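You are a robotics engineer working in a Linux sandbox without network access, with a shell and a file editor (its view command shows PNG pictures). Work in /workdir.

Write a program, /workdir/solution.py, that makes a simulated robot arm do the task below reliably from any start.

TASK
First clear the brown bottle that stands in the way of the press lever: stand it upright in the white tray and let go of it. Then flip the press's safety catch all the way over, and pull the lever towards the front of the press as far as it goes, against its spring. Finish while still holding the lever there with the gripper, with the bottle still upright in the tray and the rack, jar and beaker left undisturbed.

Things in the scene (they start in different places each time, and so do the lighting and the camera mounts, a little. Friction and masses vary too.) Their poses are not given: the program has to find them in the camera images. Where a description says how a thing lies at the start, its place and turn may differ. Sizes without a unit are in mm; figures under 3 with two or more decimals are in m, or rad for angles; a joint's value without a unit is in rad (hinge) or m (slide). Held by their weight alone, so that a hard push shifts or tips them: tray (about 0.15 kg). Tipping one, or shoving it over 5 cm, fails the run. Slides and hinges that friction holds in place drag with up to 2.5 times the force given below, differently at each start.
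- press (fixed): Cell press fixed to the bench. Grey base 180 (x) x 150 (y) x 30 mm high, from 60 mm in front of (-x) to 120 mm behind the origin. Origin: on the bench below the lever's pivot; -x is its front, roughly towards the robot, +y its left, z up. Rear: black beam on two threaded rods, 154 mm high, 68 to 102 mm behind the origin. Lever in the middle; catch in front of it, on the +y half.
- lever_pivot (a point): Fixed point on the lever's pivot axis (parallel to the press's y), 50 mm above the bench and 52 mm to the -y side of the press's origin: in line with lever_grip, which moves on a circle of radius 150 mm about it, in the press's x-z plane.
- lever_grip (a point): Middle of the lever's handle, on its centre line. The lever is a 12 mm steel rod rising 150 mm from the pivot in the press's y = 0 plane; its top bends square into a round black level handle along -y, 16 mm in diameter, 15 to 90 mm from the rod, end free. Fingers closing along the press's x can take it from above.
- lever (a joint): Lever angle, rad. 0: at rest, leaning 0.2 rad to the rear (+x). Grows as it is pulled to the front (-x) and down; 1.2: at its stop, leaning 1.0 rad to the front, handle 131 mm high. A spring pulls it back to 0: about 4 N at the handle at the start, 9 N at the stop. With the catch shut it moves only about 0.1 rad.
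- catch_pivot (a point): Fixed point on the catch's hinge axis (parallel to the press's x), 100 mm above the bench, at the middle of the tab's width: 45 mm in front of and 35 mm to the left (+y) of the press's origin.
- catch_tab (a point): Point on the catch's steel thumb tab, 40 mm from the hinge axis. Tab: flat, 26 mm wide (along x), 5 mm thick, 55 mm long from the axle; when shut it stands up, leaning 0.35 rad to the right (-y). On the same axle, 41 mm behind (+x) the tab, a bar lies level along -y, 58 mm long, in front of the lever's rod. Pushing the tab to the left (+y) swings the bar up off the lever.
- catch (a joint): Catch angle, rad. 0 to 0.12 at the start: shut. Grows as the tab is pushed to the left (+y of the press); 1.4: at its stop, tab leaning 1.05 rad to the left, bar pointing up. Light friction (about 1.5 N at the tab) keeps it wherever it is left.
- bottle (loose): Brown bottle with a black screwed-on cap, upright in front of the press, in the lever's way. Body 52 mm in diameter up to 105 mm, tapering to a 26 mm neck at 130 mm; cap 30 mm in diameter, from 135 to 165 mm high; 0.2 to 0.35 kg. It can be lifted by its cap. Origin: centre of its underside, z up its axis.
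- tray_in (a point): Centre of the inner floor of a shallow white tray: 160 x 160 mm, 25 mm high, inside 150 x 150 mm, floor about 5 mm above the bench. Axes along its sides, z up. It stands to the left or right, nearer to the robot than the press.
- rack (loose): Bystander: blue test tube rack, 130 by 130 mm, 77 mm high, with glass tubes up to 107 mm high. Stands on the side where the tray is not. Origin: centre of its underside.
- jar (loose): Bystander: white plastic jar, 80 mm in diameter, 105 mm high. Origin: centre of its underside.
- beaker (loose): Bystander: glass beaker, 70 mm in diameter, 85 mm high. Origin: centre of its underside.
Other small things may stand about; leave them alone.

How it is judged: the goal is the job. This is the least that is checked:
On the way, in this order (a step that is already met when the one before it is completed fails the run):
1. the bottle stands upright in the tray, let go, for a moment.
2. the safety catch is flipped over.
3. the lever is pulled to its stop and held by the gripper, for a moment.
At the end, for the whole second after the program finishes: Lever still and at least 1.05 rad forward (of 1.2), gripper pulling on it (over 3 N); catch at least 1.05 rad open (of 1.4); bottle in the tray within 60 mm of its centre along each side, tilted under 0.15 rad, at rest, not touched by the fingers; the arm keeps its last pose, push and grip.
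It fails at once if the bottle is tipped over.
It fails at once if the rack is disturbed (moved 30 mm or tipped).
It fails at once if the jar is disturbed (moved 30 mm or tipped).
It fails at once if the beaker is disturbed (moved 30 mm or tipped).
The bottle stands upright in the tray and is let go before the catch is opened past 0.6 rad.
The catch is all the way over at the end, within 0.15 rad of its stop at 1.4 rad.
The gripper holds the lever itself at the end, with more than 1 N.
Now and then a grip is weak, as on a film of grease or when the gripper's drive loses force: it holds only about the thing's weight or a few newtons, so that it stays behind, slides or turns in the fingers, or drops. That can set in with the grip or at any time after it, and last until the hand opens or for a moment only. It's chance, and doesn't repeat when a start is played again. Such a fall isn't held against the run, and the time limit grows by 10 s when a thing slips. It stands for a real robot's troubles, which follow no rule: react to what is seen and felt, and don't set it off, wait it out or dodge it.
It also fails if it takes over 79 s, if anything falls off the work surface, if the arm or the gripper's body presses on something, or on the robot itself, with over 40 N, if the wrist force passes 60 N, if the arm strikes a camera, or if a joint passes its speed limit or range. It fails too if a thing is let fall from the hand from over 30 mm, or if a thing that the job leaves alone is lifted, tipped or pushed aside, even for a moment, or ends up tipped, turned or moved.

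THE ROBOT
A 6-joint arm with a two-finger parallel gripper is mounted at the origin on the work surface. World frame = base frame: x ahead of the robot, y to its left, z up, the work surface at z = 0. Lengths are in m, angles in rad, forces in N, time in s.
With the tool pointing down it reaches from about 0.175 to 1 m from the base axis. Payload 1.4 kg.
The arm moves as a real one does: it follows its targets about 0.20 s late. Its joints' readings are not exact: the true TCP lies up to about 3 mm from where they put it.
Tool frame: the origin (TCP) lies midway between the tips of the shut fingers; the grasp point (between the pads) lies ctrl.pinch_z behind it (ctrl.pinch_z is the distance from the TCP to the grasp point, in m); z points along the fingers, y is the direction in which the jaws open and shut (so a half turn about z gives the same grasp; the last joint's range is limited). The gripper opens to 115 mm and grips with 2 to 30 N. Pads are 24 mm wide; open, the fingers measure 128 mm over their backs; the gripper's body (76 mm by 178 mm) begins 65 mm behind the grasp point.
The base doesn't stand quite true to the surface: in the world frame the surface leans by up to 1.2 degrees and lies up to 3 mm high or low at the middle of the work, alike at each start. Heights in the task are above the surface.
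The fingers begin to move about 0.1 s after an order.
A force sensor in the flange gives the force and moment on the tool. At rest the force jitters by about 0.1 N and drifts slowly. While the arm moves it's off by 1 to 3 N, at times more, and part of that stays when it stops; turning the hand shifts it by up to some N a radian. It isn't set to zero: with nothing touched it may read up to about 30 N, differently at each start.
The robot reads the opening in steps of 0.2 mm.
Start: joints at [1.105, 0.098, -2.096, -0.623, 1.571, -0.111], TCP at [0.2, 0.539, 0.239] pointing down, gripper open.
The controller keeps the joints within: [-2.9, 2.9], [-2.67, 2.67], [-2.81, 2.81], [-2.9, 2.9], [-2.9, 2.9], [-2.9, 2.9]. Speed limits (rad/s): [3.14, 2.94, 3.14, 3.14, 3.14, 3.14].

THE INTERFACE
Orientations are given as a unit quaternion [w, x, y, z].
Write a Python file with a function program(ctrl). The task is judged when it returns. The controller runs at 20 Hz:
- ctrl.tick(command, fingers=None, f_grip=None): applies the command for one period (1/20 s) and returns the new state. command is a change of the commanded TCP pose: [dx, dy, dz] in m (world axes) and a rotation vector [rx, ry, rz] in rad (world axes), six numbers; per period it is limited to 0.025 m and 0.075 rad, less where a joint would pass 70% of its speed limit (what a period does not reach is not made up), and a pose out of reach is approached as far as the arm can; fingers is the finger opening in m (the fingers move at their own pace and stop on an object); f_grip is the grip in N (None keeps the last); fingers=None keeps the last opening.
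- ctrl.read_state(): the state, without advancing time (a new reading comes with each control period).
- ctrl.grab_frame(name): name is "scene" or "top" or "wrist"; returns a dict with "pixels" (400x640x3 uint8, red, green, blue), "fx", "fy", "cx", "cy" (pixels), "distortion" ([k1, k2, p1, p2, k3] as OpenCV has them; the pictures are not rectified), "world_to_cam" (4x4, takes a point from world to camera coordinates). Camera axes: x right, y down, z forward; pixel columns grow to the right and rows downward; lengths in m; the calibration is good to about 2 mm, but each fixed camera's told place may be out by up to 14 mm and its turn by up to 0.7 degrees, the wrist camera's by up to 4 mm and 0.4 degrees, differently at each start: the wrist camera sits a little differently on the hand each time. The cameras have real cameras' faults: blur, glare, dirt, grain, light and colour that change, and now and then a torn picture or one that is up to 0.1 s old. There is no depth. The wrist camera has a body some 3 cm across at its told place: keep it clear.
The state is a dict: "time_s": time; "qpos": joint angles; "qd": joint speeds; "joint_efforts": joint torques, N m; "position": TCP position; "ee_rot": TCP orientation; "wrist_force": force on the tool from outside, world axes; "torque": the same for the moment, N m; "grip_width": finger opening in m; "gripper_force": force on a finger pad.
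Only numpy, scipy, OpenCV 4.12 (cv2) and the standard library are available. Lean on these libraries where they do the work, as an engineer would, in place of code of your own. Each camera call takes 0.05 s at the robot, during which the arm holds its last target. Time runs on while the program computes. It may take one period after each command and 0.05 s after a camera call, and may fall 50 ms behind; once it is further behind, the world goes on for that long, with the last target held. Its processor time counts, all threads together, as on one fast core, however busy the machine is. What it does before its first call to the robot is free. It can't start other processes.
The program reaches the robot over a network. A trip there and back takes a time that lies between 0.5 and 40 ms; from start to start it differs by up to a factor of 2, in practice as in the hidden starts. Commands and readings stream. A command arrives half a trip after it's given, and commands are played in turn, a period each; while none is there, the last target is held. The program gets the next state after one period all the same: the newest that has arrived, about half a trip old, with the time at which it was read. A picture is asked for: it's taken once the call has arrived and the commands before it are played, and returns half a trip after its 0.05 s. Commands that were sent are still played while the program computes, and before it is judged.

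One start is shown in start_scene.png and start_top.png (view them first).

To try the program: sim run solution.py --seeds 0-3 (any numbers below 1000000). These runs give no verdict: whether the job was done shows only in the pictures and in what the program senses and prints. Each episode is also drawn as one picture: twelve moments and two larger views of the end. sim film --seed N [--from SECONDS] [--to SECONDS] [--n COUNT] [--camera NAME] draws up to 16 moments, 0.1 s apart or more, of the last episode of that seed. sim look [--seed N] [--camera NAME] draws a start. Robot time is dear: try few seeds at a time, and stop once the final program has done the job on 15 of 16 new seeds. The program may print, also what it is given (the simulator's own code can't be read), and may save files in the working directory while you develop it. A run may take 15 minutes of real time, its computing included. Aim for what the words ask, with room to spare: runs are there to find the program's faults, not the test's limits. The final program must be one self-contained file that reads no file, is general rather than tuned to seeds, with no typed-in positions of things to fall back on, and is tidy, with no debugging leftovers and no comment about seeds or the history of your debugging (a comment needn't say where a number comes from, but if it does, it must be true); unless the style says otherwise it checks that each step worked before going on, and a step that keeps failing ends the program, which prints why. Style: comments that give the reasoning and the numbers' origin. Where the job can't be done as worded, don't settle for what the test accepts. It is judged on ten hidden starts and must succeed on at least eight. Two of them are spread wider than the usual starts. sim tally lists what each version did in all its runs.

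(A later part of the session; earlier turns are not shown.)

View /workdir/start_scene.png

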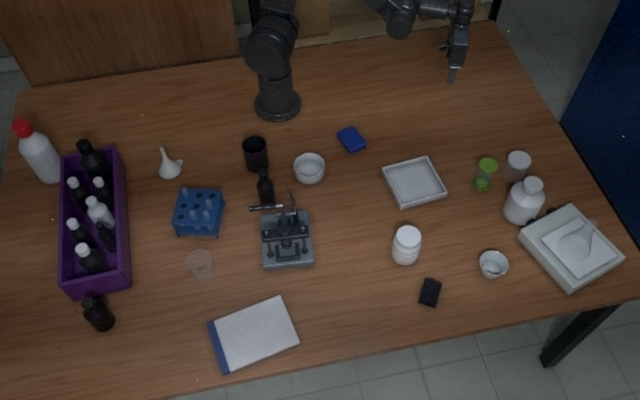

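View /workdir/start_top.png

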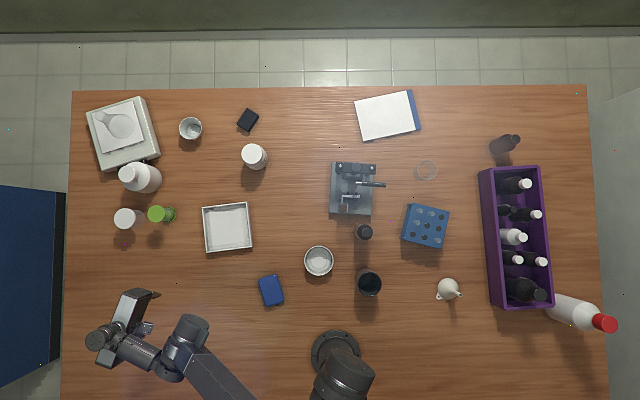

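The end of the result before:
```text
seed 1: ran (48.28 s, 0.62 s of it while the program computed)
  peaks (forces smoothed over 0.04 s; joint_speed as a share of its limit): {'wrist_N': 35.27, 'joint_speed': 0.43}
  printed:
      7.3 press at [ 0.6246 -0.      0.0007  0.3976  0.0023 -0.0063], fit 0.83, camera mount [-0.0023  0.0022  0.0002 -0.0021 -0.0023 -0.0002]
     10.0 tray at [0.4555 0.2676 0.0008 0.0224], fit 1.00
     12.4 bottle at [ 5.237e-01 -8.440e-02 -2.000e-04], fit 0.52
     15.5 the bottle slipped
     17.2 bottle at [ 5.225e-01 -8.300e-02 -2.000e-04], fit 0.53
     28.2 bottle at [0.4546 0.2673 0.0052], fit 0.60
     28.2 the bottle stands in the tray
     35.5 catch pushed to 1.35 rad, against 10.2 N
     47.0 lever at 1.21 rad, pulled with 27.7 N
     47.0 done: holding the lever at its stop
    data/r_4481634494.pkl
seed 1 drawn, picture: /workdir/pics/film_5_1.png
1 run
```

View /workdir/pics/film_5_1.png

```bash
cd /workdir; cat > show.py <<'E'
import pickle,sys,numpy as np
np.set_printoptions(precision=1,suppress=True,linewidth=200,floatmode='fixed')
L=pickle.load(open(sys.argv[1],'rb'))
for a in sys.argv[2:]:
  t0,t1,k=map(float,a.split(','));T=[t for t in L['ticks'] if t0<=t[3]['time_s']<=t1];f0=T[0][3]['wrist_force']
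  cum=np.cumsum([t[0][:3] for t in T],0)+T[0][3]['position']
  for (c,f,g,s),p in list(zip(T,cum))[::int(k)]: print(f"{s['time_s']:.2f}",s['position']*1000,(p-s['position'])*1000,'F',s['wrist_force']-f0,f"w{s['grip_width']*1000:.1f} g{s['gripper_force']:.1f}",f if f is not None else '')
  print()
E
python3 show.py data/r_4481634494.pkl 13.9,16.2,1 18.6,27,2 32,36,2 39.5,47,2
```

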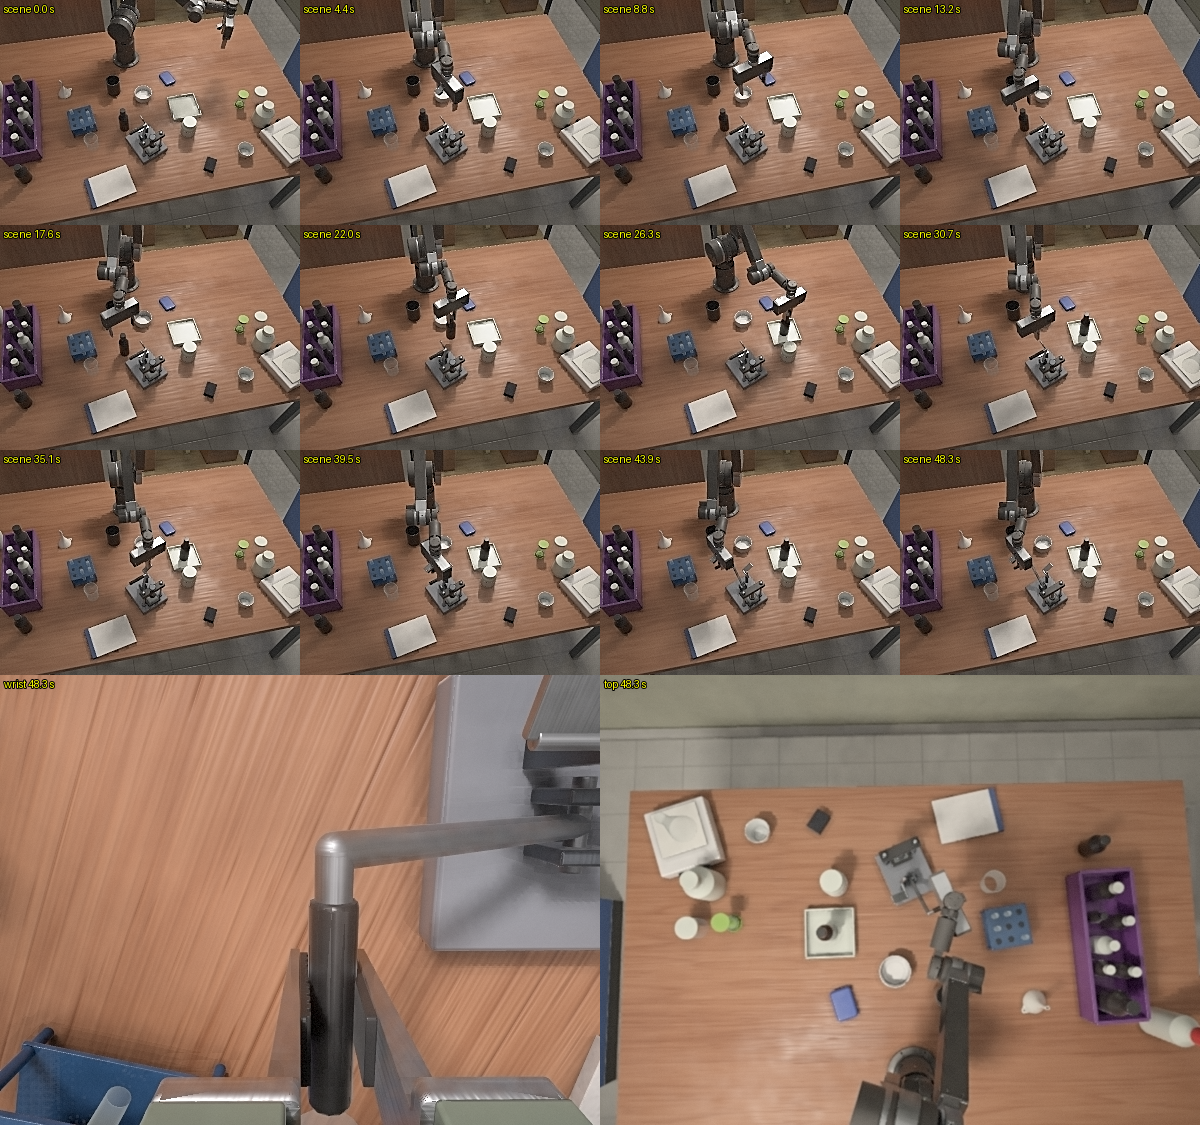

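```text
13.93 [522.5 -83.8 146.6] [0.0 0.0 0.0] F [0.0 0.0 0.0] w69.9 g0.0 
13.97 [522.5 -83.8 143.6] [ 0.0 -0.0  2.9] F [ 0.4 -0.1  1.0] w69.9 g0.0 
14.03 [522.6 -83.8 141.7] [-0.0 -0.0  4.8] F [ 0.2 -0.5  0.3] w69.9 g0.0 
14.07 [522.7 -83.9 140.9] [-0.2  0.1  5.7] F [0.1 0.2 0.9] w69.9 g0.0 
14.12 [523.0 -84.0 140.7] [-0.5  0.1  5.9] F [0.1 0.1 0.9] w69.9 g0.0 
14.18 [523.3 -84.1 140.9] [-0.8  0.2  5.7] F [0.2 0.0 1.1] w69.9 g0.0 
14.22 [523.5 -84.1 141.1] [-1.0  0.3  5.5] F [0.3 0.1 0.9] w69.9 g0.0 
14.28 [523.6 -84.1 141.1] [-1.1  0.3  5.4] F [0.1 0.2 0.7] w69.9 g0.0 
14.32 [523.6 -84.1 141.1] [-1.1  0.3  5.4] F [0.1 0.1 0.9] w69.9 g0.0 0.0
14.38 [523.5 -84.1 141.0] [-1.0  0.3  5.5] F [-0.2  0.1  0.9] w69.9 g0.0 
14.43 [523.5 -84.1 140.9] [-1.0  0.3  5.7] F [ 0.2 -0.0  0.5] w68.8 g0.0 
14.47 [523.4 -84.1 140.7] [-0.9  0.2  5.8] F [-0.2  0.1  0.4] w63.5 g0.0 
14.53 [523.4 -84.1 140.6] [-0.8  0.2  6.0] F [-0.4  0.2  0.4] w56.6 g0.0 
14.57 [523.3 -84.1 140.4] [-0.8  0.2  6.1] F [0.0 0.2 0.6] w48.9 g0.0 
14.62 [523.3 -84.0 140.3] [-0.8  0.2  6.2] F [0.1 0.2 0.4] w41.2 g0.0 
14.68 [523.3 -84.0 140.2] [-0.7  0.2  6.3] F [0.2 0.2 0.3] w33.1 g0.0 
14.72 [523.3 -84.0 140.2] [-0.8  0.2  6.3] F [ 0.2  0.0 -0.1] w29.5 g25.0 
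14.78 [523.3 -84.0 140.2] [-0.8  0.2  6.4] F [0.3 0.0 1.0] w29.5 g25.0 
14.82 [523.3 -84.0 140.2] [-0.8  0.2  6.4] F [ 0.1 -0.3  1.4] w29.5 g25.0 
14.88 [523.3 -84.0 140.2] [-0.8  0.2  6.4] F [0.3 0.0 1.2] w29.5 g25.0 
14.93 [523.3 -84.1 140.2] [-0.8  0.2  7.1] F [ 0.2 -0.7  0.9] w29.7 g12.7 
14.97 [523.3 -84.1 140.2] [-0.8  0.2  9.1] F [ 0.4 -0.5  1.1] w29.7 g11.2 
15.03 [523.3 -84.1 140.2] [-0.8  0.2 12.4] F [ 0.3 -0.7  0.9] w29.7 g11.1 
15.07 [523.2 -84.0 140.2] [-0.7  0.2 16.7] F [ 0.9 -0.5  0.9] w29.7 g11.0 
15.12 [522.6 -83.9 140.3] [-0.1  0.0 21.8] F [ 0.2 -0.9  0.1] w29.7 g11.0 
15.18 [521.7 -83.6 141.2] [ 0.8 -0.2 26.4] F [ 0.3 -0.4 -1.2] w29.7 g11.0 
15.22 [521.4 -83.5 143.8] [ 1.1 -0.3 29.7] F [ 0.1 -0.4 -2.1] w29.7 g11.0 
15.28 [521.6 -83.6 147.9] [ 0.9 -0.3 31.1] F [-0.6  0.4 -1.8] w29.7 g11.0 
15.32 [522.1 -83.7 153.3] [ 0.4 -0.1 30.9] F [ 0.2 -0.4 -1.7] w29.7 g11.0 
15.38 [522.7 -83.9 159.2] [-0.2  0.0 29.3] F [ 0.5 -0.8 -1.3] w29.5 g11.0 
15.43 [523.2 -84.0 165.4] [-0.7  0.2 26.4] F [ 0.3 -0.7 -0.1] w29.0 g11.0 
15.47 [523.8 -84.2 171.5] [-1.3  0.3 22.4] F [ 0.0 -0.7  0.6] w15.4 g0.0 
15.53 [524.2 -84.3 176.9] [-1.6  0.4 17.0] F [-0.3  0.4  0.3] w5.5 g0.0 0.08
15.57 [524.3 -84.3 181.3] [-1.8  0.5 12.5] F [-0.4 -0.4  0.1] w1.9 g0.0 
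15.62 [524.3 -84.3 184.5] [-1.8  0.5  9.3] F [-0.5 -0.3  0.1] w2.3 g0.0 
15.68 [524.2 -84.3 186.4] [-1.7  0.4  7.4] F [-0.1 -0.1  0.5] w7.5 g0.0 
15.72 [523.9 -84.2 187.1] [-1.4  0.4  6.8] F [-0.1 -0.3  0.2] w14.7 g0.0 
15.78 [523.5 -84.1 187.0] [-1.0  0.3  6.9] F [ 0.1  0.1 -0.5] w22.2 g0.0 
15.82 [523.2 -84.0 186.7] [-0.6  0.2  7.2] F [-0.2  0.3 -0.4] w30.1 g0.0 
15.88 [523.0 -83.9 186.5] [-0.4  0.1  7.4] F [-0.3 -0.3 -0.1] w38.0 g0.0 
15.93 [522.9 -83.9 186.4] [-0.4  0.1  7.4] F [-0.5  0.2 -0.3] w45.9 g0.0 
15.97 [522.9 -83.9 186.5] [-0.4  0.1  7.4] F [-0.4 -0.1 -0.0] w53.8 g0.0 
16.02 [522.9 -83.9 186.5] [-0.4  0.1  7.3] F [-0.6 -0.1  0.2] w61.9 g0.0 
16.07 [523.0 -84.0 186.6] [-0.5  0.1  7.3] F [-0.4 -0.2  0.0] w69.7 g0.0 
16.12 [523.0 -84.0 186.6] [-0.5  0.1  7.2] F [-0.6 -0.2  0.1] w76.1 g0.0 
16.18 [523.1 -84.0 186.7] [-0.5  0.1  7.1] F [-0.5 -0.4  0.2] w78.8 g0.0 

18.62 [521.5 -82.4 155.2] [ 0.0  0.0 -1.8] F [0.0 0.0 0.0] w69.9 g0.0 
18.72 [521.3 -82.4 146.5] [ 0.2 -0.1  6.2] F [-0.0 -1.0 -0.5] w69.9 g0.0 
18.82 [521.3 -82.4 141.7] [ 0.2 -0.0 11.1] F [-0.3 -0.4 -0.3] w69.9 g0.0 
18.92 [521.8 -82.5 140.7] [-0.3  0.1 12.1] F [-0.2 -0.8  0.3] w69.9 g0.0 
19.02 [522.3 -82.7 141.0] [-0.8  0.2 11.7] F [-0.2 -0.8  0.0] w69.9 g0.0 
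19.12 [522.3 -82.7 141.1] [-0.9  0.3 11.7] F [-0.4 -0.8 -0.1] w69.9 g0.0 0.0
19.22 [522.2 -82.7 140.9] [-0.8  0.2 11.9] F [-0.1 -1.0  0.1] w68.8 g0.0 
19.32 [522.1 -82.6 140.5] [-0.6  0.2 12.2] F [ 0.4 -0.7 -0.0] w56.6 g0.0 
19.42 [522.0 -82.6 140.3] [-0.6  0.2 12.5] F [ 0.3 -0.7 -0.3] w41.2 g0.0 
19.52 [522.0 -82.6 140.2] [-0.5  0.2 12.6] F [ 0.3 -1.0 -0.7] w29.5 g25.0 
19.62 [522.0 -82.6 140.2] [-0.6  0.2 12.6] F [ 0.1 -0.8  0.4] w29.5 g25.0 
19.72 [522.0 -82.6 140.2] [-0.6  0.2 13.3] F [-0.0 -0.7  0.5] w29.5 g25.0 
19.82 [522.0 -82.6 140.2] [-0.6  0.2 18.6] F [ 0.0 -0.8  0.4] w29.5 g25.0 
19.92 [521.3 -82.4 140.2] [ 0.2 -0.0 28.1] F [ 0.5 -0.6 -2.6] w29.5 g25.0 
20.02 [519.5 -81.9 143.1] [ 1.9 -0.5 36.5] F [-0.5 -0.2 -4.3] w29.5 g25.0 
20.12 [520.5 -82.2 152.7] [ 1.0 -0.3 37.7] F [-0.4  0.4 -3.6] w29.5 g25.0 
20.22 [521.9 -82.6 165.3] [-0.5  0.2 32.7] F [-0.8  0.3 -3.4] w29.5 g25.0 
20.32 [522.7 -82.8 176.6] [-1.2  0.4 24.2] F [-0.3 -0.3 -3.6] w29.5 g25.0 
20.42 [522.8 -82.8 184.3] [-1.8  1.2 16.5] F [ 0.3  0.0 -3.5] w29.5 g25.0 
20.52 [522.4 -82.7 187.3] [-2.8  3.3 13.5] F [-0.1 -0.4 -2.8] w29.5 g25.0 
20.62 [521.7 -81.9 187.5] [-4.2  6.3 13.3] F [-0.1 -1.3 -3.2] w29.5 g25.0 
20.72 [520.4 -79.7 187.4] [-5.9  9.6 13.4] F [ 0.1 -1.1 -2.6] w29.5 g25.0 
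20.82 [518.0 -75.9 187.3] [-7.0 12.7 13.5] F [ 0.2 -1.1 -3.4] w29.5 g25.0 
20.92 [515.0 -70.5 187.5] [-8.0 15.8 13.4] F [-0.6 -1.1 -3.4] w29.5 g25.0 
21.02 [511.6 -63.7 187.8] [-8.8 19.0 13.2] F [ 0.2 -1.1 -2.8] w29.5 g25.0 
21.12 [507.9 -55.5 188.0] [-9.5 22.2 13.0] F [-0.2 -0.6 -3.2] w29.5 g25.0 
21.22 [503.8 -45.8 188.2] [-9.9 25.2 12.9] F [-0.4 -1.0 -2.9] w29.5 g25.0 
21.32 [499.6 -34.7 188.3] [-10.0  28.0  12.8] F [-0.6 -1.3 -2.6] w29.5 g25.0 
21.42 [495.3 -22.2 188.4] [-9.9 30.5 12.8] F [ 0.1 -0.3 -2.6] w29.5 g25.0 
21.52 [491.0  -8.6 188.4] [-9.6 32.7 12.7] F [-0.1 -0.6 -3.3] w29.5 g25.0 
21.62 [486.9   6.1 188.5] [-9.2 34.6 12.7] F [-1.0 -1.1 -3.2] w29.5 g25.0 
21.72 [483.0  21.8 188.6] [-8.7 36.2 12.7] F [ 0.2 -0.8 -2.3] w29.5 g25.0 
21.82 [479.3  38.1 188.7] [-8.1 37.3 12.6] F [ 0.1 -0.2 -2.2] w29.5 g25.0 
21.92 [475.9  55.1 188.8] [-7.4 38.1 12.6] F [-1.0 -0.9 -2.7] w29.5 g25.0 
22.02 [472.8  72.5 188.9] [-6.7 38.5 12.5] F [-0.6 -0.6 -3.2] w29.5 g25.0 
22.12 [469.7  90.0 188.9] [-5.8 38.4 12.5] F [ 0.4 -0.2 -3.8] w29.5 g25.0 
22.22 [466.7 107.6 189.1] [-4.7 38.0 12.4] F [ 0.5 -0.3 -2.6] w29.5 g25.0 
22.32 [464.5 125.1 189.3] [-4.0 37.2 12.2] F [ 0.3 -1.3 -2.9] w29.5 g25.0 
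22.42 [462.7 142.3 189.4] [-3.5 36.0 12.1] F [-0.3 -1.0 -3.4] w29.5 g25.0 
22.52 [461.0 158.9 189.4] [-2.9 34.4 12.2] F [-0.4 -1.1 -2.5] w29.5 g25.0 
22.62 [459.6 174.9 189.4] [-2.4 32.4 12.2] F [ 0.2 -0.9 -2.7] w29.5 g25.0 
22.72 [458.5 190.1 189.5] [-2.0 30.1 12.1] F [-0.5 -1.2 -2.9] w29.5 g25.0 
22.82 [457.7 204.2 189.5] [-1.8 27.5 12.2] F [-0.0 -1.1 -2.8] w29.5 g25.0 
22.92 [457.2 217.1 189.3] [-1.8 24.7 12.4] F [ 0.3 -0.1 -2.9] w29.5 g25.0 
23.02 [456.6 228.7 189.1] [-1.6 21.6 12.6] F [ 0.2  0.3 -2.9] w29.5 g25.0 
23.12 [456.2 239.0 188.9] [-1.4 18.3 12.8] F [-0.3 -0.9 -3.7] w29.5 g25.0 
23.22 [455.8 247.7 188.9] [-1.2 14.8 12.8] F [ 1.3 -1.1 -3.2] w29.5 g25.0 
23.32 [455.5 255.0 189.0] [-1.0 11.2 12.8] F [-0.5 -0.8 -2.9] w29.5 g25.0 
23.42 [455.3 260.5 189.0] [-0.8  7.4 12.8] F [ 0.2 -0.2 -2.9] w29.5 g25.0 
23.52 [455.1 264.4 189.0] [-0.7  3.8 12.8] F [ 0.2 -0.4 -3.2] w29.5 g25.0 
23.62 [455.0 266.5 189.0] [-0.6  1.7 12.8] F [-0.0 -0.4 -2.8] w29.5 g25.0 
23.72 [455.0 267.3 189.0] [-0.5  0.9 12.7] F [-0.0 -0.7 -3.1] w29.5 g25.0 
23.82 [454.9 267.6 189.0] [-0.5  0.6 12.7] F [-0.0 -0.7 -2.8] w29.5 g25.0 
23.92 [455.0 267.7 189.1] [-0.5  0.4 12.7] F [ 0.1 -0.9 -3.1] w29.5 g25.0 
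24.02 [455.0 267.8 189.1] [-0.5  0.4 12.4] F [ 0.2 -0.4 -3.3] w29.5 g25.0 
24.12 [455.0 267.9 189.0] [-0.5  0.3 10.5] F [ 0.3 -0.7 -3.3] w29.5 g25.0 
24.22 [454.9 267.9 188.5] [-0.5  0.2  7.3] F [-0.2 -0.2 -3.0] w29.5 g25.0 
24.32 [455.7 268.3 187.5] [-1.2 -0.1  3.4] F [-0.1 -1.0 -2.5] w29.5 g25.0 
24.42 [455.6 268.3 184.0] [-1.2 -0.1  1.2] F [-0.2 -0.2 -2.5] w29.5 g25.0 
24.52 [455.1 268.1 178.7] [-0.7  0.1  0.9] F [ 0.7  0.1 -3.1] w29.5 g25.0 
24.62 [454.9 268.0 173.0] [-0.4  0.2  1.6] F [-0.2 -0.2 -2.9] w29.5 g25.0 
24.72 [454.8 267.9 167.5] [-0.4  0.2  3.5] F [-0.4  0.4 -2.5] w29.5 g25.0 
24.82 [454.8 267.9 162.6] [-0.3  0.2  6.4] F [-0.1 -0.3 -2.9] w29.5 g25.0 
24.92 [454.7 267.9 158.9] [-0.3  0.3  9.2] F [-0.0  0.2 -2.8] w29.5 g25.0 
25.02 [454.8 267.9 156.9] [-0.3  0.2 10.1] F [ 0.2 -0.4 -2.7] w29.5 g25.0 
25.12 [455.0 268.0 156.0] [-0.6  0.1  9.8] F [ 0.3 -0.2 -2.4] w29.5 g25.0 
25.22 [455.2 268.1 155.0] [-0.7  0.1  9.6] F [ 0.0  0.4 -2.2] w29.5 g25.0 
25.32 [455.1 268.0 153.6] [-0.6  0.1  9.7] F [ 0.3  0.1 -2.2] w29.5 g25.0 
25.42 [455.0 268.0 152.2] [-0.6  0.2  9.9] F [-0.6 -0.2 -2.4] w29.5 g25.0 
25.52 [455.0 268.0 150.9] [-0.5  0.2 10.0] F [-0.2 -0.0 -3.0] w29.5 g25.0 
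25.62 [455.0 268.0 149.7] [-0.5  0.2 10.0] F [ 0.1 -0.1 -2.9] w29.5 g25.0 
25.72 [455.0 268.0 148.5] [-0.5  0.2 10.1] F [ 0.3  0.1 -2.8] w29.5 g25.0 
25.82 [455.0 268.0 147.3] [-0.5  0.2 10.1] F [-0.2  0.1 -2.5] w29.5 g25.0 
25.92 [455.0 268.0 146.1] [-0.5  0.2 10.1] F [-0.0  0.1 -2.7] w29.5 g25.0 
26.02 [455.5 268.2 145.4] [-1.0 -0.0  9.5] F [-0.5 -1.4  3.1] w29.5 g25.0 
26.12 [456.4 268.6 145.4] [-1.9 -0.4 13.9] F [-2.3 -2.5 10.0] w29.5 g25.0 
26.22 [456.2 268.5 145.4] [-1.7 -0.3 13.9] F [-1.4 -1.4  5.5] w29.5 g25.0 
26.32 [455.2 268.1 145.4] [-0.7  0.1 13.9] F [ 0.5 -0.7 -0.9] w29.5 g25.0 
26.42 [454.7 267.9 145.5] [-0.2  0.3 13.9] F [-0.2 -0.6 -3.2] w29.5 g25.0 
26.52 [454.6 267.8 145.7] [-0.2  0.3 13.7] F [ 0.3 -0.3 -3.1] w29.5 g25.0 0.08
26.62 [454.7 267.9 146.0] [-0.3  0.3 13.3] F [ 0.1 -0.5 -0.9] w30.6 g0.0 
26.72 [454.8 267.9 146.5] [-0.4  0.2 12.9] F [-0.1 -0.2 -0.4] w42.9 g0.0 
26.82 [454.9 267.9 146.6] [-0.4  0.2 12.7] F [ 0.0 -0.7 -0.1] w58.5 g0.0 
26.92 [454.9 268.0 146.7] [-0.4  0.2 12.7] F [-0.2 -0.5 -0.1] w74.1 g0.0 

32.00 [584.5 -21.7 164.2] [ 0.0  0.0 -3.5] F [0.0 0.0 0.0] w0.4 g0.0 
32.10 [584.3 -21.6 156.5] [ 0.2 -0.0 -1.2] F [-0.1  0.3 -0.9] w0.4 g0.0 
32.20 [584.2 -21.6 149.3] [ 0.4 -0.1  2.9] F [-0.6 -0.3 -0.4] w0.4 g0.0 
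32.30 [584.1 -21.6 143.9] [ 0.4 -0.1  8.0] F [-0.3  0.1  0.0] w0.4 g0.0 
32.40 [584.2 -21.6 140.8] [ 0.4 -0.1 11.0] F [-0.1  0.4 -0.4] w0.4 g0.0 
32.50 [584.4 -21.6 140.1] [ 0.1 -0.0 11.7] F [-0.5  0.4  0.1] w0.4 g0.0 
32.60 [584.7 -21.7 140.3] [-0.2  0.0 11.5] F [-0.6  0.1 -0.1] w0.4 g0.0 
32.70 [584.8 -21.7 140.4] [-0.2  0.0 11.5] F [-0.7  0.2  0.3] w0.4 g0.0 
32.80 [584.7 -21.7 140.2] [-0.1  0.0 11.7] F [-0.6  0.4  0.1] w0.4 g0.0 
32.90 [584.6 -21.7 139.9] [-0.5  1.0 12.0] F [-0.4  0.4 -0.1] w0.4 g0.0 
33.00 [584.5 -21.6 139.8] [-1.5  3.7 12.3] F [-0.6  0.1  0.3] w0.4 g0.0 
33.10 [583.9 -21.1 139.3] [-2.7  7.4 13.1] F [-0.6 -0.0 -0.3] w0.4 g0.0 
33.20 [582.6 -18.6 138.8] [-3.5  9.9 14.0] F [ 0.0 -0.4  0.1] w0.4 g0.0 
33.30 [581.0 -14.5 139.2] [-4.1 11.0 13.9] F [ 0.5 -0.4  0.0] w0.4 g0.0 
33.40 [579.2  -9.5 140.1] [-4.3 10.7 13.4] F [-0.1 -0.6 -1.1] w0.4 g0.0 
33.50 [577.4  -5.0 141.1] [-4.0  9.8 12.6] F [-1.0 -3.3  1.8] w0.4 g1.4 
33.60 [575.8  -0.6 141.8] [-3.2  7.2 12.0] F [-0.9 -2.8  1.3] w0.4 g1.3 
33.70 [574.3   3.3 142.0] [-2.5  5.3 11.9] F [ 0.4 -1.8  1.7] w0.4 g1.1 
33.80 [573.3   5.8 142.0] [-2.9  6.2 11.8] F [ 0.5 -2.2  1.6] w0.4 g1.1 
33.90 [572.2   8.3 141.9] [-3.2  7.0 11.5] F [ 0.9 -3.0  1.6] w0.4 g1.4 
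34.00 [571.0  11.2 141.8] [-3.3  7.3 10.9] F [ 1.8 -3.5  1.6] w0.4 g1.5 
34.10 [569.6  14.5 141.4] [-3.2  7.1 10.2] F [ 1.8 -2.1  0.8] w0.4 g1.4 
34.20 [568.1  17.9 140.6] [-3.0  6.9  9.6] F [ 2.0 -2.2  0.6] w0.4 g1.4 
34.30 [566.7  21.1 139.6] [-2.9  6.6  9.0] F [ 2.8 -2.7 -0.4] w0.4 g1.3 
34.40 [565.3  24.1 138.5] [-2.6  6.4  8.2] F [ 2.0 -2.8 -1.4] w0.4 g1.3 
34.50 [564.0  27.0 137.1] [-2.4  6.1  7.3] F [ 2.4 -3.1 -0.7] w0.4 g1.3 
34.60 [562.8  29.8 135.1] [-2.3  5.8  6.8] F [ 1.3 -3.0  0.4] w0.4 g1.3 
34.70 [561.7  32.5 132.7] [-1.4  3.7  8.5] F [ 0.5 -3.0  0.8] w0.4 g1.3 
34.80 [560.8  34.6 130.6] [-0.8  2.2 10.0] F [ 1.7 -3.0  0.7] w0.4 g1.2 
34.90 [560.4  35.8 129.3] [-0.6  1.7 10.5] F [ 1.7 -3.1  0.1] w0.4 g1.1 
35.00 [560.1  36.5 128.5] [-0.5  1.5 10.5] F [ 1.0 -3.5  1.1] w0.4 g1.1 
35.10 [559.9  37.2 127.8] [-0.5  1.4 10.4] F [ 0.8 -2.7  1.1] w0.4 g1.1 
35.20 [559.6  37.8 127.0] [-0.5  1.4 10.4] F [ 0.7 -2.8  1.0] w0.4 g1.1 
35.30 [559.4  38.4 126.2] [-0.5  1.3 10.4] F [ 0.6 -2.7  0.9] w0.4 g1.1 
35.40 [559.2  39.0 125.4] [-0.5  1.2 10.4] F [ 0.3 -2.9  0.7] w0.4 g1.1 
35.50 [559.2  39.2 124.9] [-0.8  1.5 10.0] F [-3.3 -5.3  6.9] w0.4 g3.8 
35.60 [559.3  39.4 124.7] [-0.7  1.0 11.0] F [-7.4 -6.5 12.6] w0.4 g6.2 
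35.70 [559.3  39.4 124.5] [ 0.8 -2.7 18.9] F [-9.6 -7.0 16.1] w0.4 g7.7 
35.80 [559.1  39.3 125.0] [ 2.5 -6.3 26.1] F [ 1.1 -4.7  4.1] w0.4 g3.1 
35.90 [558.0  38.4 127.8] [ 3.8 -6.0 25.9] F [-0.3  0.3 -0.6] w0.4 g0.0 
36.00 [560.0  35.7 134.8] [ 1.8 -3.3 30.2] F [-0.8 -0.0 -0.7] w0.4 g0.0 

39.50 [672.2 -36.3 236.7] [ 0.0  0.0 -4.7] F [0.0 0.0 0.0] w44.0 g0.0 
39.60 [671.6 -36.2 228.9] [ 0.5 -0.1 -6.7] F [ 0.7 -0.5 -0.3] w44.0 g0.0 
39.70 [671.3 -36.2 219.4] [ 0.9 -0.1 -6.8] F [0.3 0.3 0.1] w44.0 g0.0 
39.80 [671.2 -36.1 209.7] [ 1.0 -0.1 -5.3] F [0.4 0.8 0.3] w44.0 g0.0 
39.90 [671.1 -36.1 200.3] [ 1.0 -0.2 -2.1] F [-0.1 -0.3 -0.2] w44.0 g0.0 
40.00 [671.1 -36.1 192.2] [ 1.1 -0.2  2.9] F [ 0.4 -0.1 -1.1] w44.0 g0.0 
40.10 [671.0 -36.1 186.1] [ 1.1 -0.2  8.5] F [ 0.2 -0.4 -0.2] w44.0 g0.0 
40.20 [671.1 -36.1 182.8] [ 1.1 -0.2 11.9] F [ 0.2  0.3 -0.2] w44.0 g0.0 
40.30 [671.3 -36.1 181.9] [ 0.8 -0.1 12.7] F [ 0.0 -0.1 -0.5] w44.0 g0.0 
40.40 [671.6 -36.2 182.1] [ 0.6 -0.1 12.6] F [-0.1 -0.1  0.1] w44.0 g0.0 
40.50 [671.6 -36.2 182.1] [ 0.6 -0.1 12.6] F [0.0 0.2 0.1] w44.0 g0.0 
40.60 [671.5 -36.2 181.8] [ 0.7 -0.1 12.9] F [0.3 0.3 0.0] w44.0 g0.0 
40.70 [671.4 -36.2 181.5] [ 0.8 -0.1 13.2] F [ 0.4  0.1 -0.0] w44.0 g0.0 
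40.80 [671.3 -36.2 181.3] [ 0.8 -0.1 13.3] F [ 0.3  0.2 -0.1] w37.6 g0.0 
40.90 [671.3 -36.2 181.3] [ 0.8 -0.1 13.4] F [ 0.5  0.3 -0.3] w22.9 g0.0 
41.00 [670.5 -36.7 180.9] [ 1.6  0.4 13.8] F [-15.7  -0.0  15.5] w15.6 g30.0 
41.10 [670.5 -36.7 180.9] [ 1.6  0.4 13.7] F [-15.6  -0.1  12.8] w15.6 g30.0 
41.20 [670.5 -36.7 180.9] [ 0.4  0.3 14.6] F [-15.3   0.2  13.3] w15.6 g30.0 
41.30 [670.4 -36.7 181.0] [-2.4 -0.5 15.8] F [-11.7  -0.2  10.3] w15.6 g30.0 
41.40 [669.7 -36.8 181.3] [-6.2 -2.1 16.5] F [ 4.1 -1.2 -3.0] w15.6 g30.0 
41.50 [667.5 -37.7 181.7] [-10.1  -3.9  16.7] F [ 7.8 -2.6 -5.6] w15.6 g30.0 
41.60 [663.3 -39.5 182.7] [-12.8  -5.3  16.0] F [ 9.2 -3.4 -7.3] w15.6 g30.0 
41.70 [657.9 -41.8 183.7] [-14.2  -6.2  14.7] F [ 8.6 -2.1 -6.4] w15.6 g30.0 
41.80 [651.8 -44.4 184.6] [-15.0  -6.7  13.3] F [ 8.8 -1.6 -4.6] w15.6 g30.0 
41.90 [645.6 -47.2 185.1] [-15.6  -7.1  11.9] F [ 8.9  0.8 -3.1] w15.6 g30.0 
42.00 [639.3 -49.9 185.4] [-16.1  -7.2  10.6] F [ 8.6  2.3 -0.6] w15.6 g30.0 
42.10 [633.0 -52.6 185.3] [-16.6  -7.3   9.3] F [8.0 2.2 1.1] w15.6 g30.0 
42.20 [626.7 -55.4 184.9] [-17.0  -7.4   7.9] F [7.7 3.1 2.6] w15.6 g30.0 
42.30 [620.4 -58.1 184.2] [-17.3  -7.5   6.5] F [8.1 4.0 4.9] w15.6 g30.0 
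42.40 [614.2 -60.8 183.2] [-17.6  -7.5   5.0] F [6.2 4.4 7.3] w15.6 g30.0 
42.50 [608.1 -63.5 181.9] [-18.0  -7.5   3.8] F [5.6 5.3 9.9] w15.6 g30.0 
42.60 [601.3 -66.3 179.3] [-17.6  -7.2   3.3] F [6.1 4.3 7.6] w15.6 g30.0 
42.70 [594.6 -69.1 176.4] [-17.1  -6.9   2.8] F [7.9 3.4 5.0] w15.6 g30.0 
42.80 [588.2 -71.9 173.2] [-16.6  -6.6   2.1] F [6.0 2.9 8.2] w15.6 g30.0 
42.90 [582.3 -74.5 170.1] [-16.4  -6.5   1.1] F [6.8 4.7 7.1] w15.6 g30.0 
43.00 [576.2 -77.0 166.2] [-15.9  -6.3   0.4] F [7.7 2.8 5.9] w15.6 g30.0 
43.10 [570.4 -79.5 162.1] [-15.4  -6.0  -0.2] F [6.5 3.7 6.1] w15.6 g30.0 
43.20 [564.9 -81.9 157.7] [-15.0  -5.8  -0.8] F [7.0 3.8 5.9] w15.6 g30.0 
43.30 [559.7 -84.2 153.4] [-14.3  -5.4  -1.4] F [6.8 5.1 7.0] w15.6 g30.0 
43.40 [554.7 -86.4 149.1] [-12.8  -4.7  -1.3] F [7.0 3.9 5.9] w15.6 g30.0 
43.50 [550.3 -88.3 144.4] [-11.1  -3.9  -0.0] F [7.1 3.3 7.5] w15.6 g30.0 
43.60 [546.5 -89.9 140.1] [-9.4 -3.2  1.5] F [5.0 3.3 7.9] w15.6 g30.0 
43.70 [543.5 -91.2 136.4] [-8.0 -2.6  2.8] F [4.7 2.7 8.6] w15.6 g30.0 
43.80 [541.1 -92.2 133.4] [-7.0 -2.1  3.9] F [4.4 3.1 9.3] w15.6 g30.0 
43.90 [539.2 -93.1 130.8] [-6.2 -1.7  4.9] F [3.5 2.5 9.4] w15.4 g30.0 
44.00 [537.7 -93.7 128.7] [-5.5 -1.4  5.7] F [2.7 2.8 9.9] w15.4 g30.0 
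44.10 [536.5 -94.2 127.0] [-5.0 -1.2  6.3] F [ 2.8  2.6 10.0] w15.4 g30.0 
44.20 [535.6 -94.6 125.6] [-4.6 -1.0  6.9] F [ 2.9  3.1 10.1] w15.4 g30.0 
44.30 [534.8 -95.0 124.5] [-4.4 -0.9  7.2] F [2.3 3.2 9.4] w15.4 g30.0 
44.40 [534.2 -95.3 123.5] [-4.3 -0.8  7.3] F [ 1.6  3.4 10.3] w15.4 g30.0 
44.50 [533.6 -95.5 122.6] [-4.2 -0.8  7.3] F [ 2.1  3.2 10.0] w15.4 g30.0 
44.60 [533.0 -95.8 121.7] [-4.2 -0.8  7.3] F [2.3 3.1 9.5] w15.4 g30.0 
44.70 [532.5 -96.0 120.8] [-4.2 -0.8  7.3] F [2.0 2.7 9.2] w15.4 g30.0 
44.80 [531.9 -96.2 119.9] [-4.1 -0.7  7.3] F [ 1.6  2.7 10.6] w15.4 g30.0 
44.90 [531.4 -96.5 119.0] [-4.1 -0.7  7.3] F [ 1.1  2.3 11.3] w15.2 g30.0 
45.00 [530.8 -96.7 118.1] [-4.2 -0.7  7.4] F [ 1.7  2.3 10.5] w15.2 g30.0 
45.10 [530.3 -96.9 117.2] [-4.2 -0.7  7.4] F [ 0.9  2.5 10.5] w15.2 g29.9 
45.20 [529.8 -97.1 116.4] [-4.2 -0.7  7.3] F [ 2.0  3.1 10.2] w15.2 g29.9 
45.30 [529.3 -97.4 115.5] [-4.2 -0.6  7.3] F [ 2.4  2.9 10.5] w15.2 g29.9 
45.40 [528.8 -97.6 114.6] [-4.1 -0.6  7.3] F [2.9 2.6 9.9] w15.2 g29.8 
45.50 [528.3 -97.8 113.7] [-4.1 -0.6  7.3] F [ 2.2  2.4 10.1] w15.2 g29.8 
45.60 [527.8 -98.0 112.8] [-4.0 -0.6  7.3] F [2.1 2.2 9.8] w15.2 g29.7 
45.70 [527.3 -98.2 111.9] [-4.0 -0.5  7.3] F [ 1.5  2.1 11.8] w15.2 g29.6 
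45.80 [527.3 -98.4 111.5] [-4.7 -0.6  6.8] F [-3.0  5.2 19.1] w15.2 g29.2 
45.90 [527.3 -98.4 111.3] [-6.0 -0.5  6.5] F [-4.9  6.8 23.8] w15.0 g29.0 
46.00 [527.3 -98.5 111.3] [-7.3 -0.4  6.7] F [-2.5  7.7 23.7] w15.0 g28.9 
46.10 [527.3 -98.4 111.3] [-8.0 -0.2  7.0] F [ 4.6  7.6 19.8] w15.0 g29.0 
46.20 [527.2 -98.4 111.4] [-8.0 -0.2  7.0] F [11.1  6.3 15.3] w15.2 g29.2 
46.30 [527.2 -98.3 111.6] [-7.8 -0.3  6.7] F [18.8  4.9  8.0] w15.2 g29.4 
46.40 [527.1 -98.2 111.6] [-7.0 -0.2  6.2] F [20.5  4.7  6.7] w15.2 g29.5 
46.50 [527.2 -98.2 111.6] [-6.2 -0.2  5.7] F [19.8  4.7  6.5] w15.2 g29.5 
46.60 [527.2 -98.3 111.5] [-5.4 -0.0  5.3] F [14.2  5.0 12.5] w15.2 g29.3 
46.70 [527.3 -98.5 111.1] [-5.4  0.1  5.6] F [ 1.4  7.6 25.7] w15.0 g28.9 
46.80 [527.3 -98.6 110.9] [-6.4  0.5  6.3] F [-5.1  9.4 33.2] w15.0 g28.5 
46.90 [527.3 -98.6 110.9] [-7.7  0.7  7.0] F [-5.6  9.8 33.3] w15.0 g28.5
```

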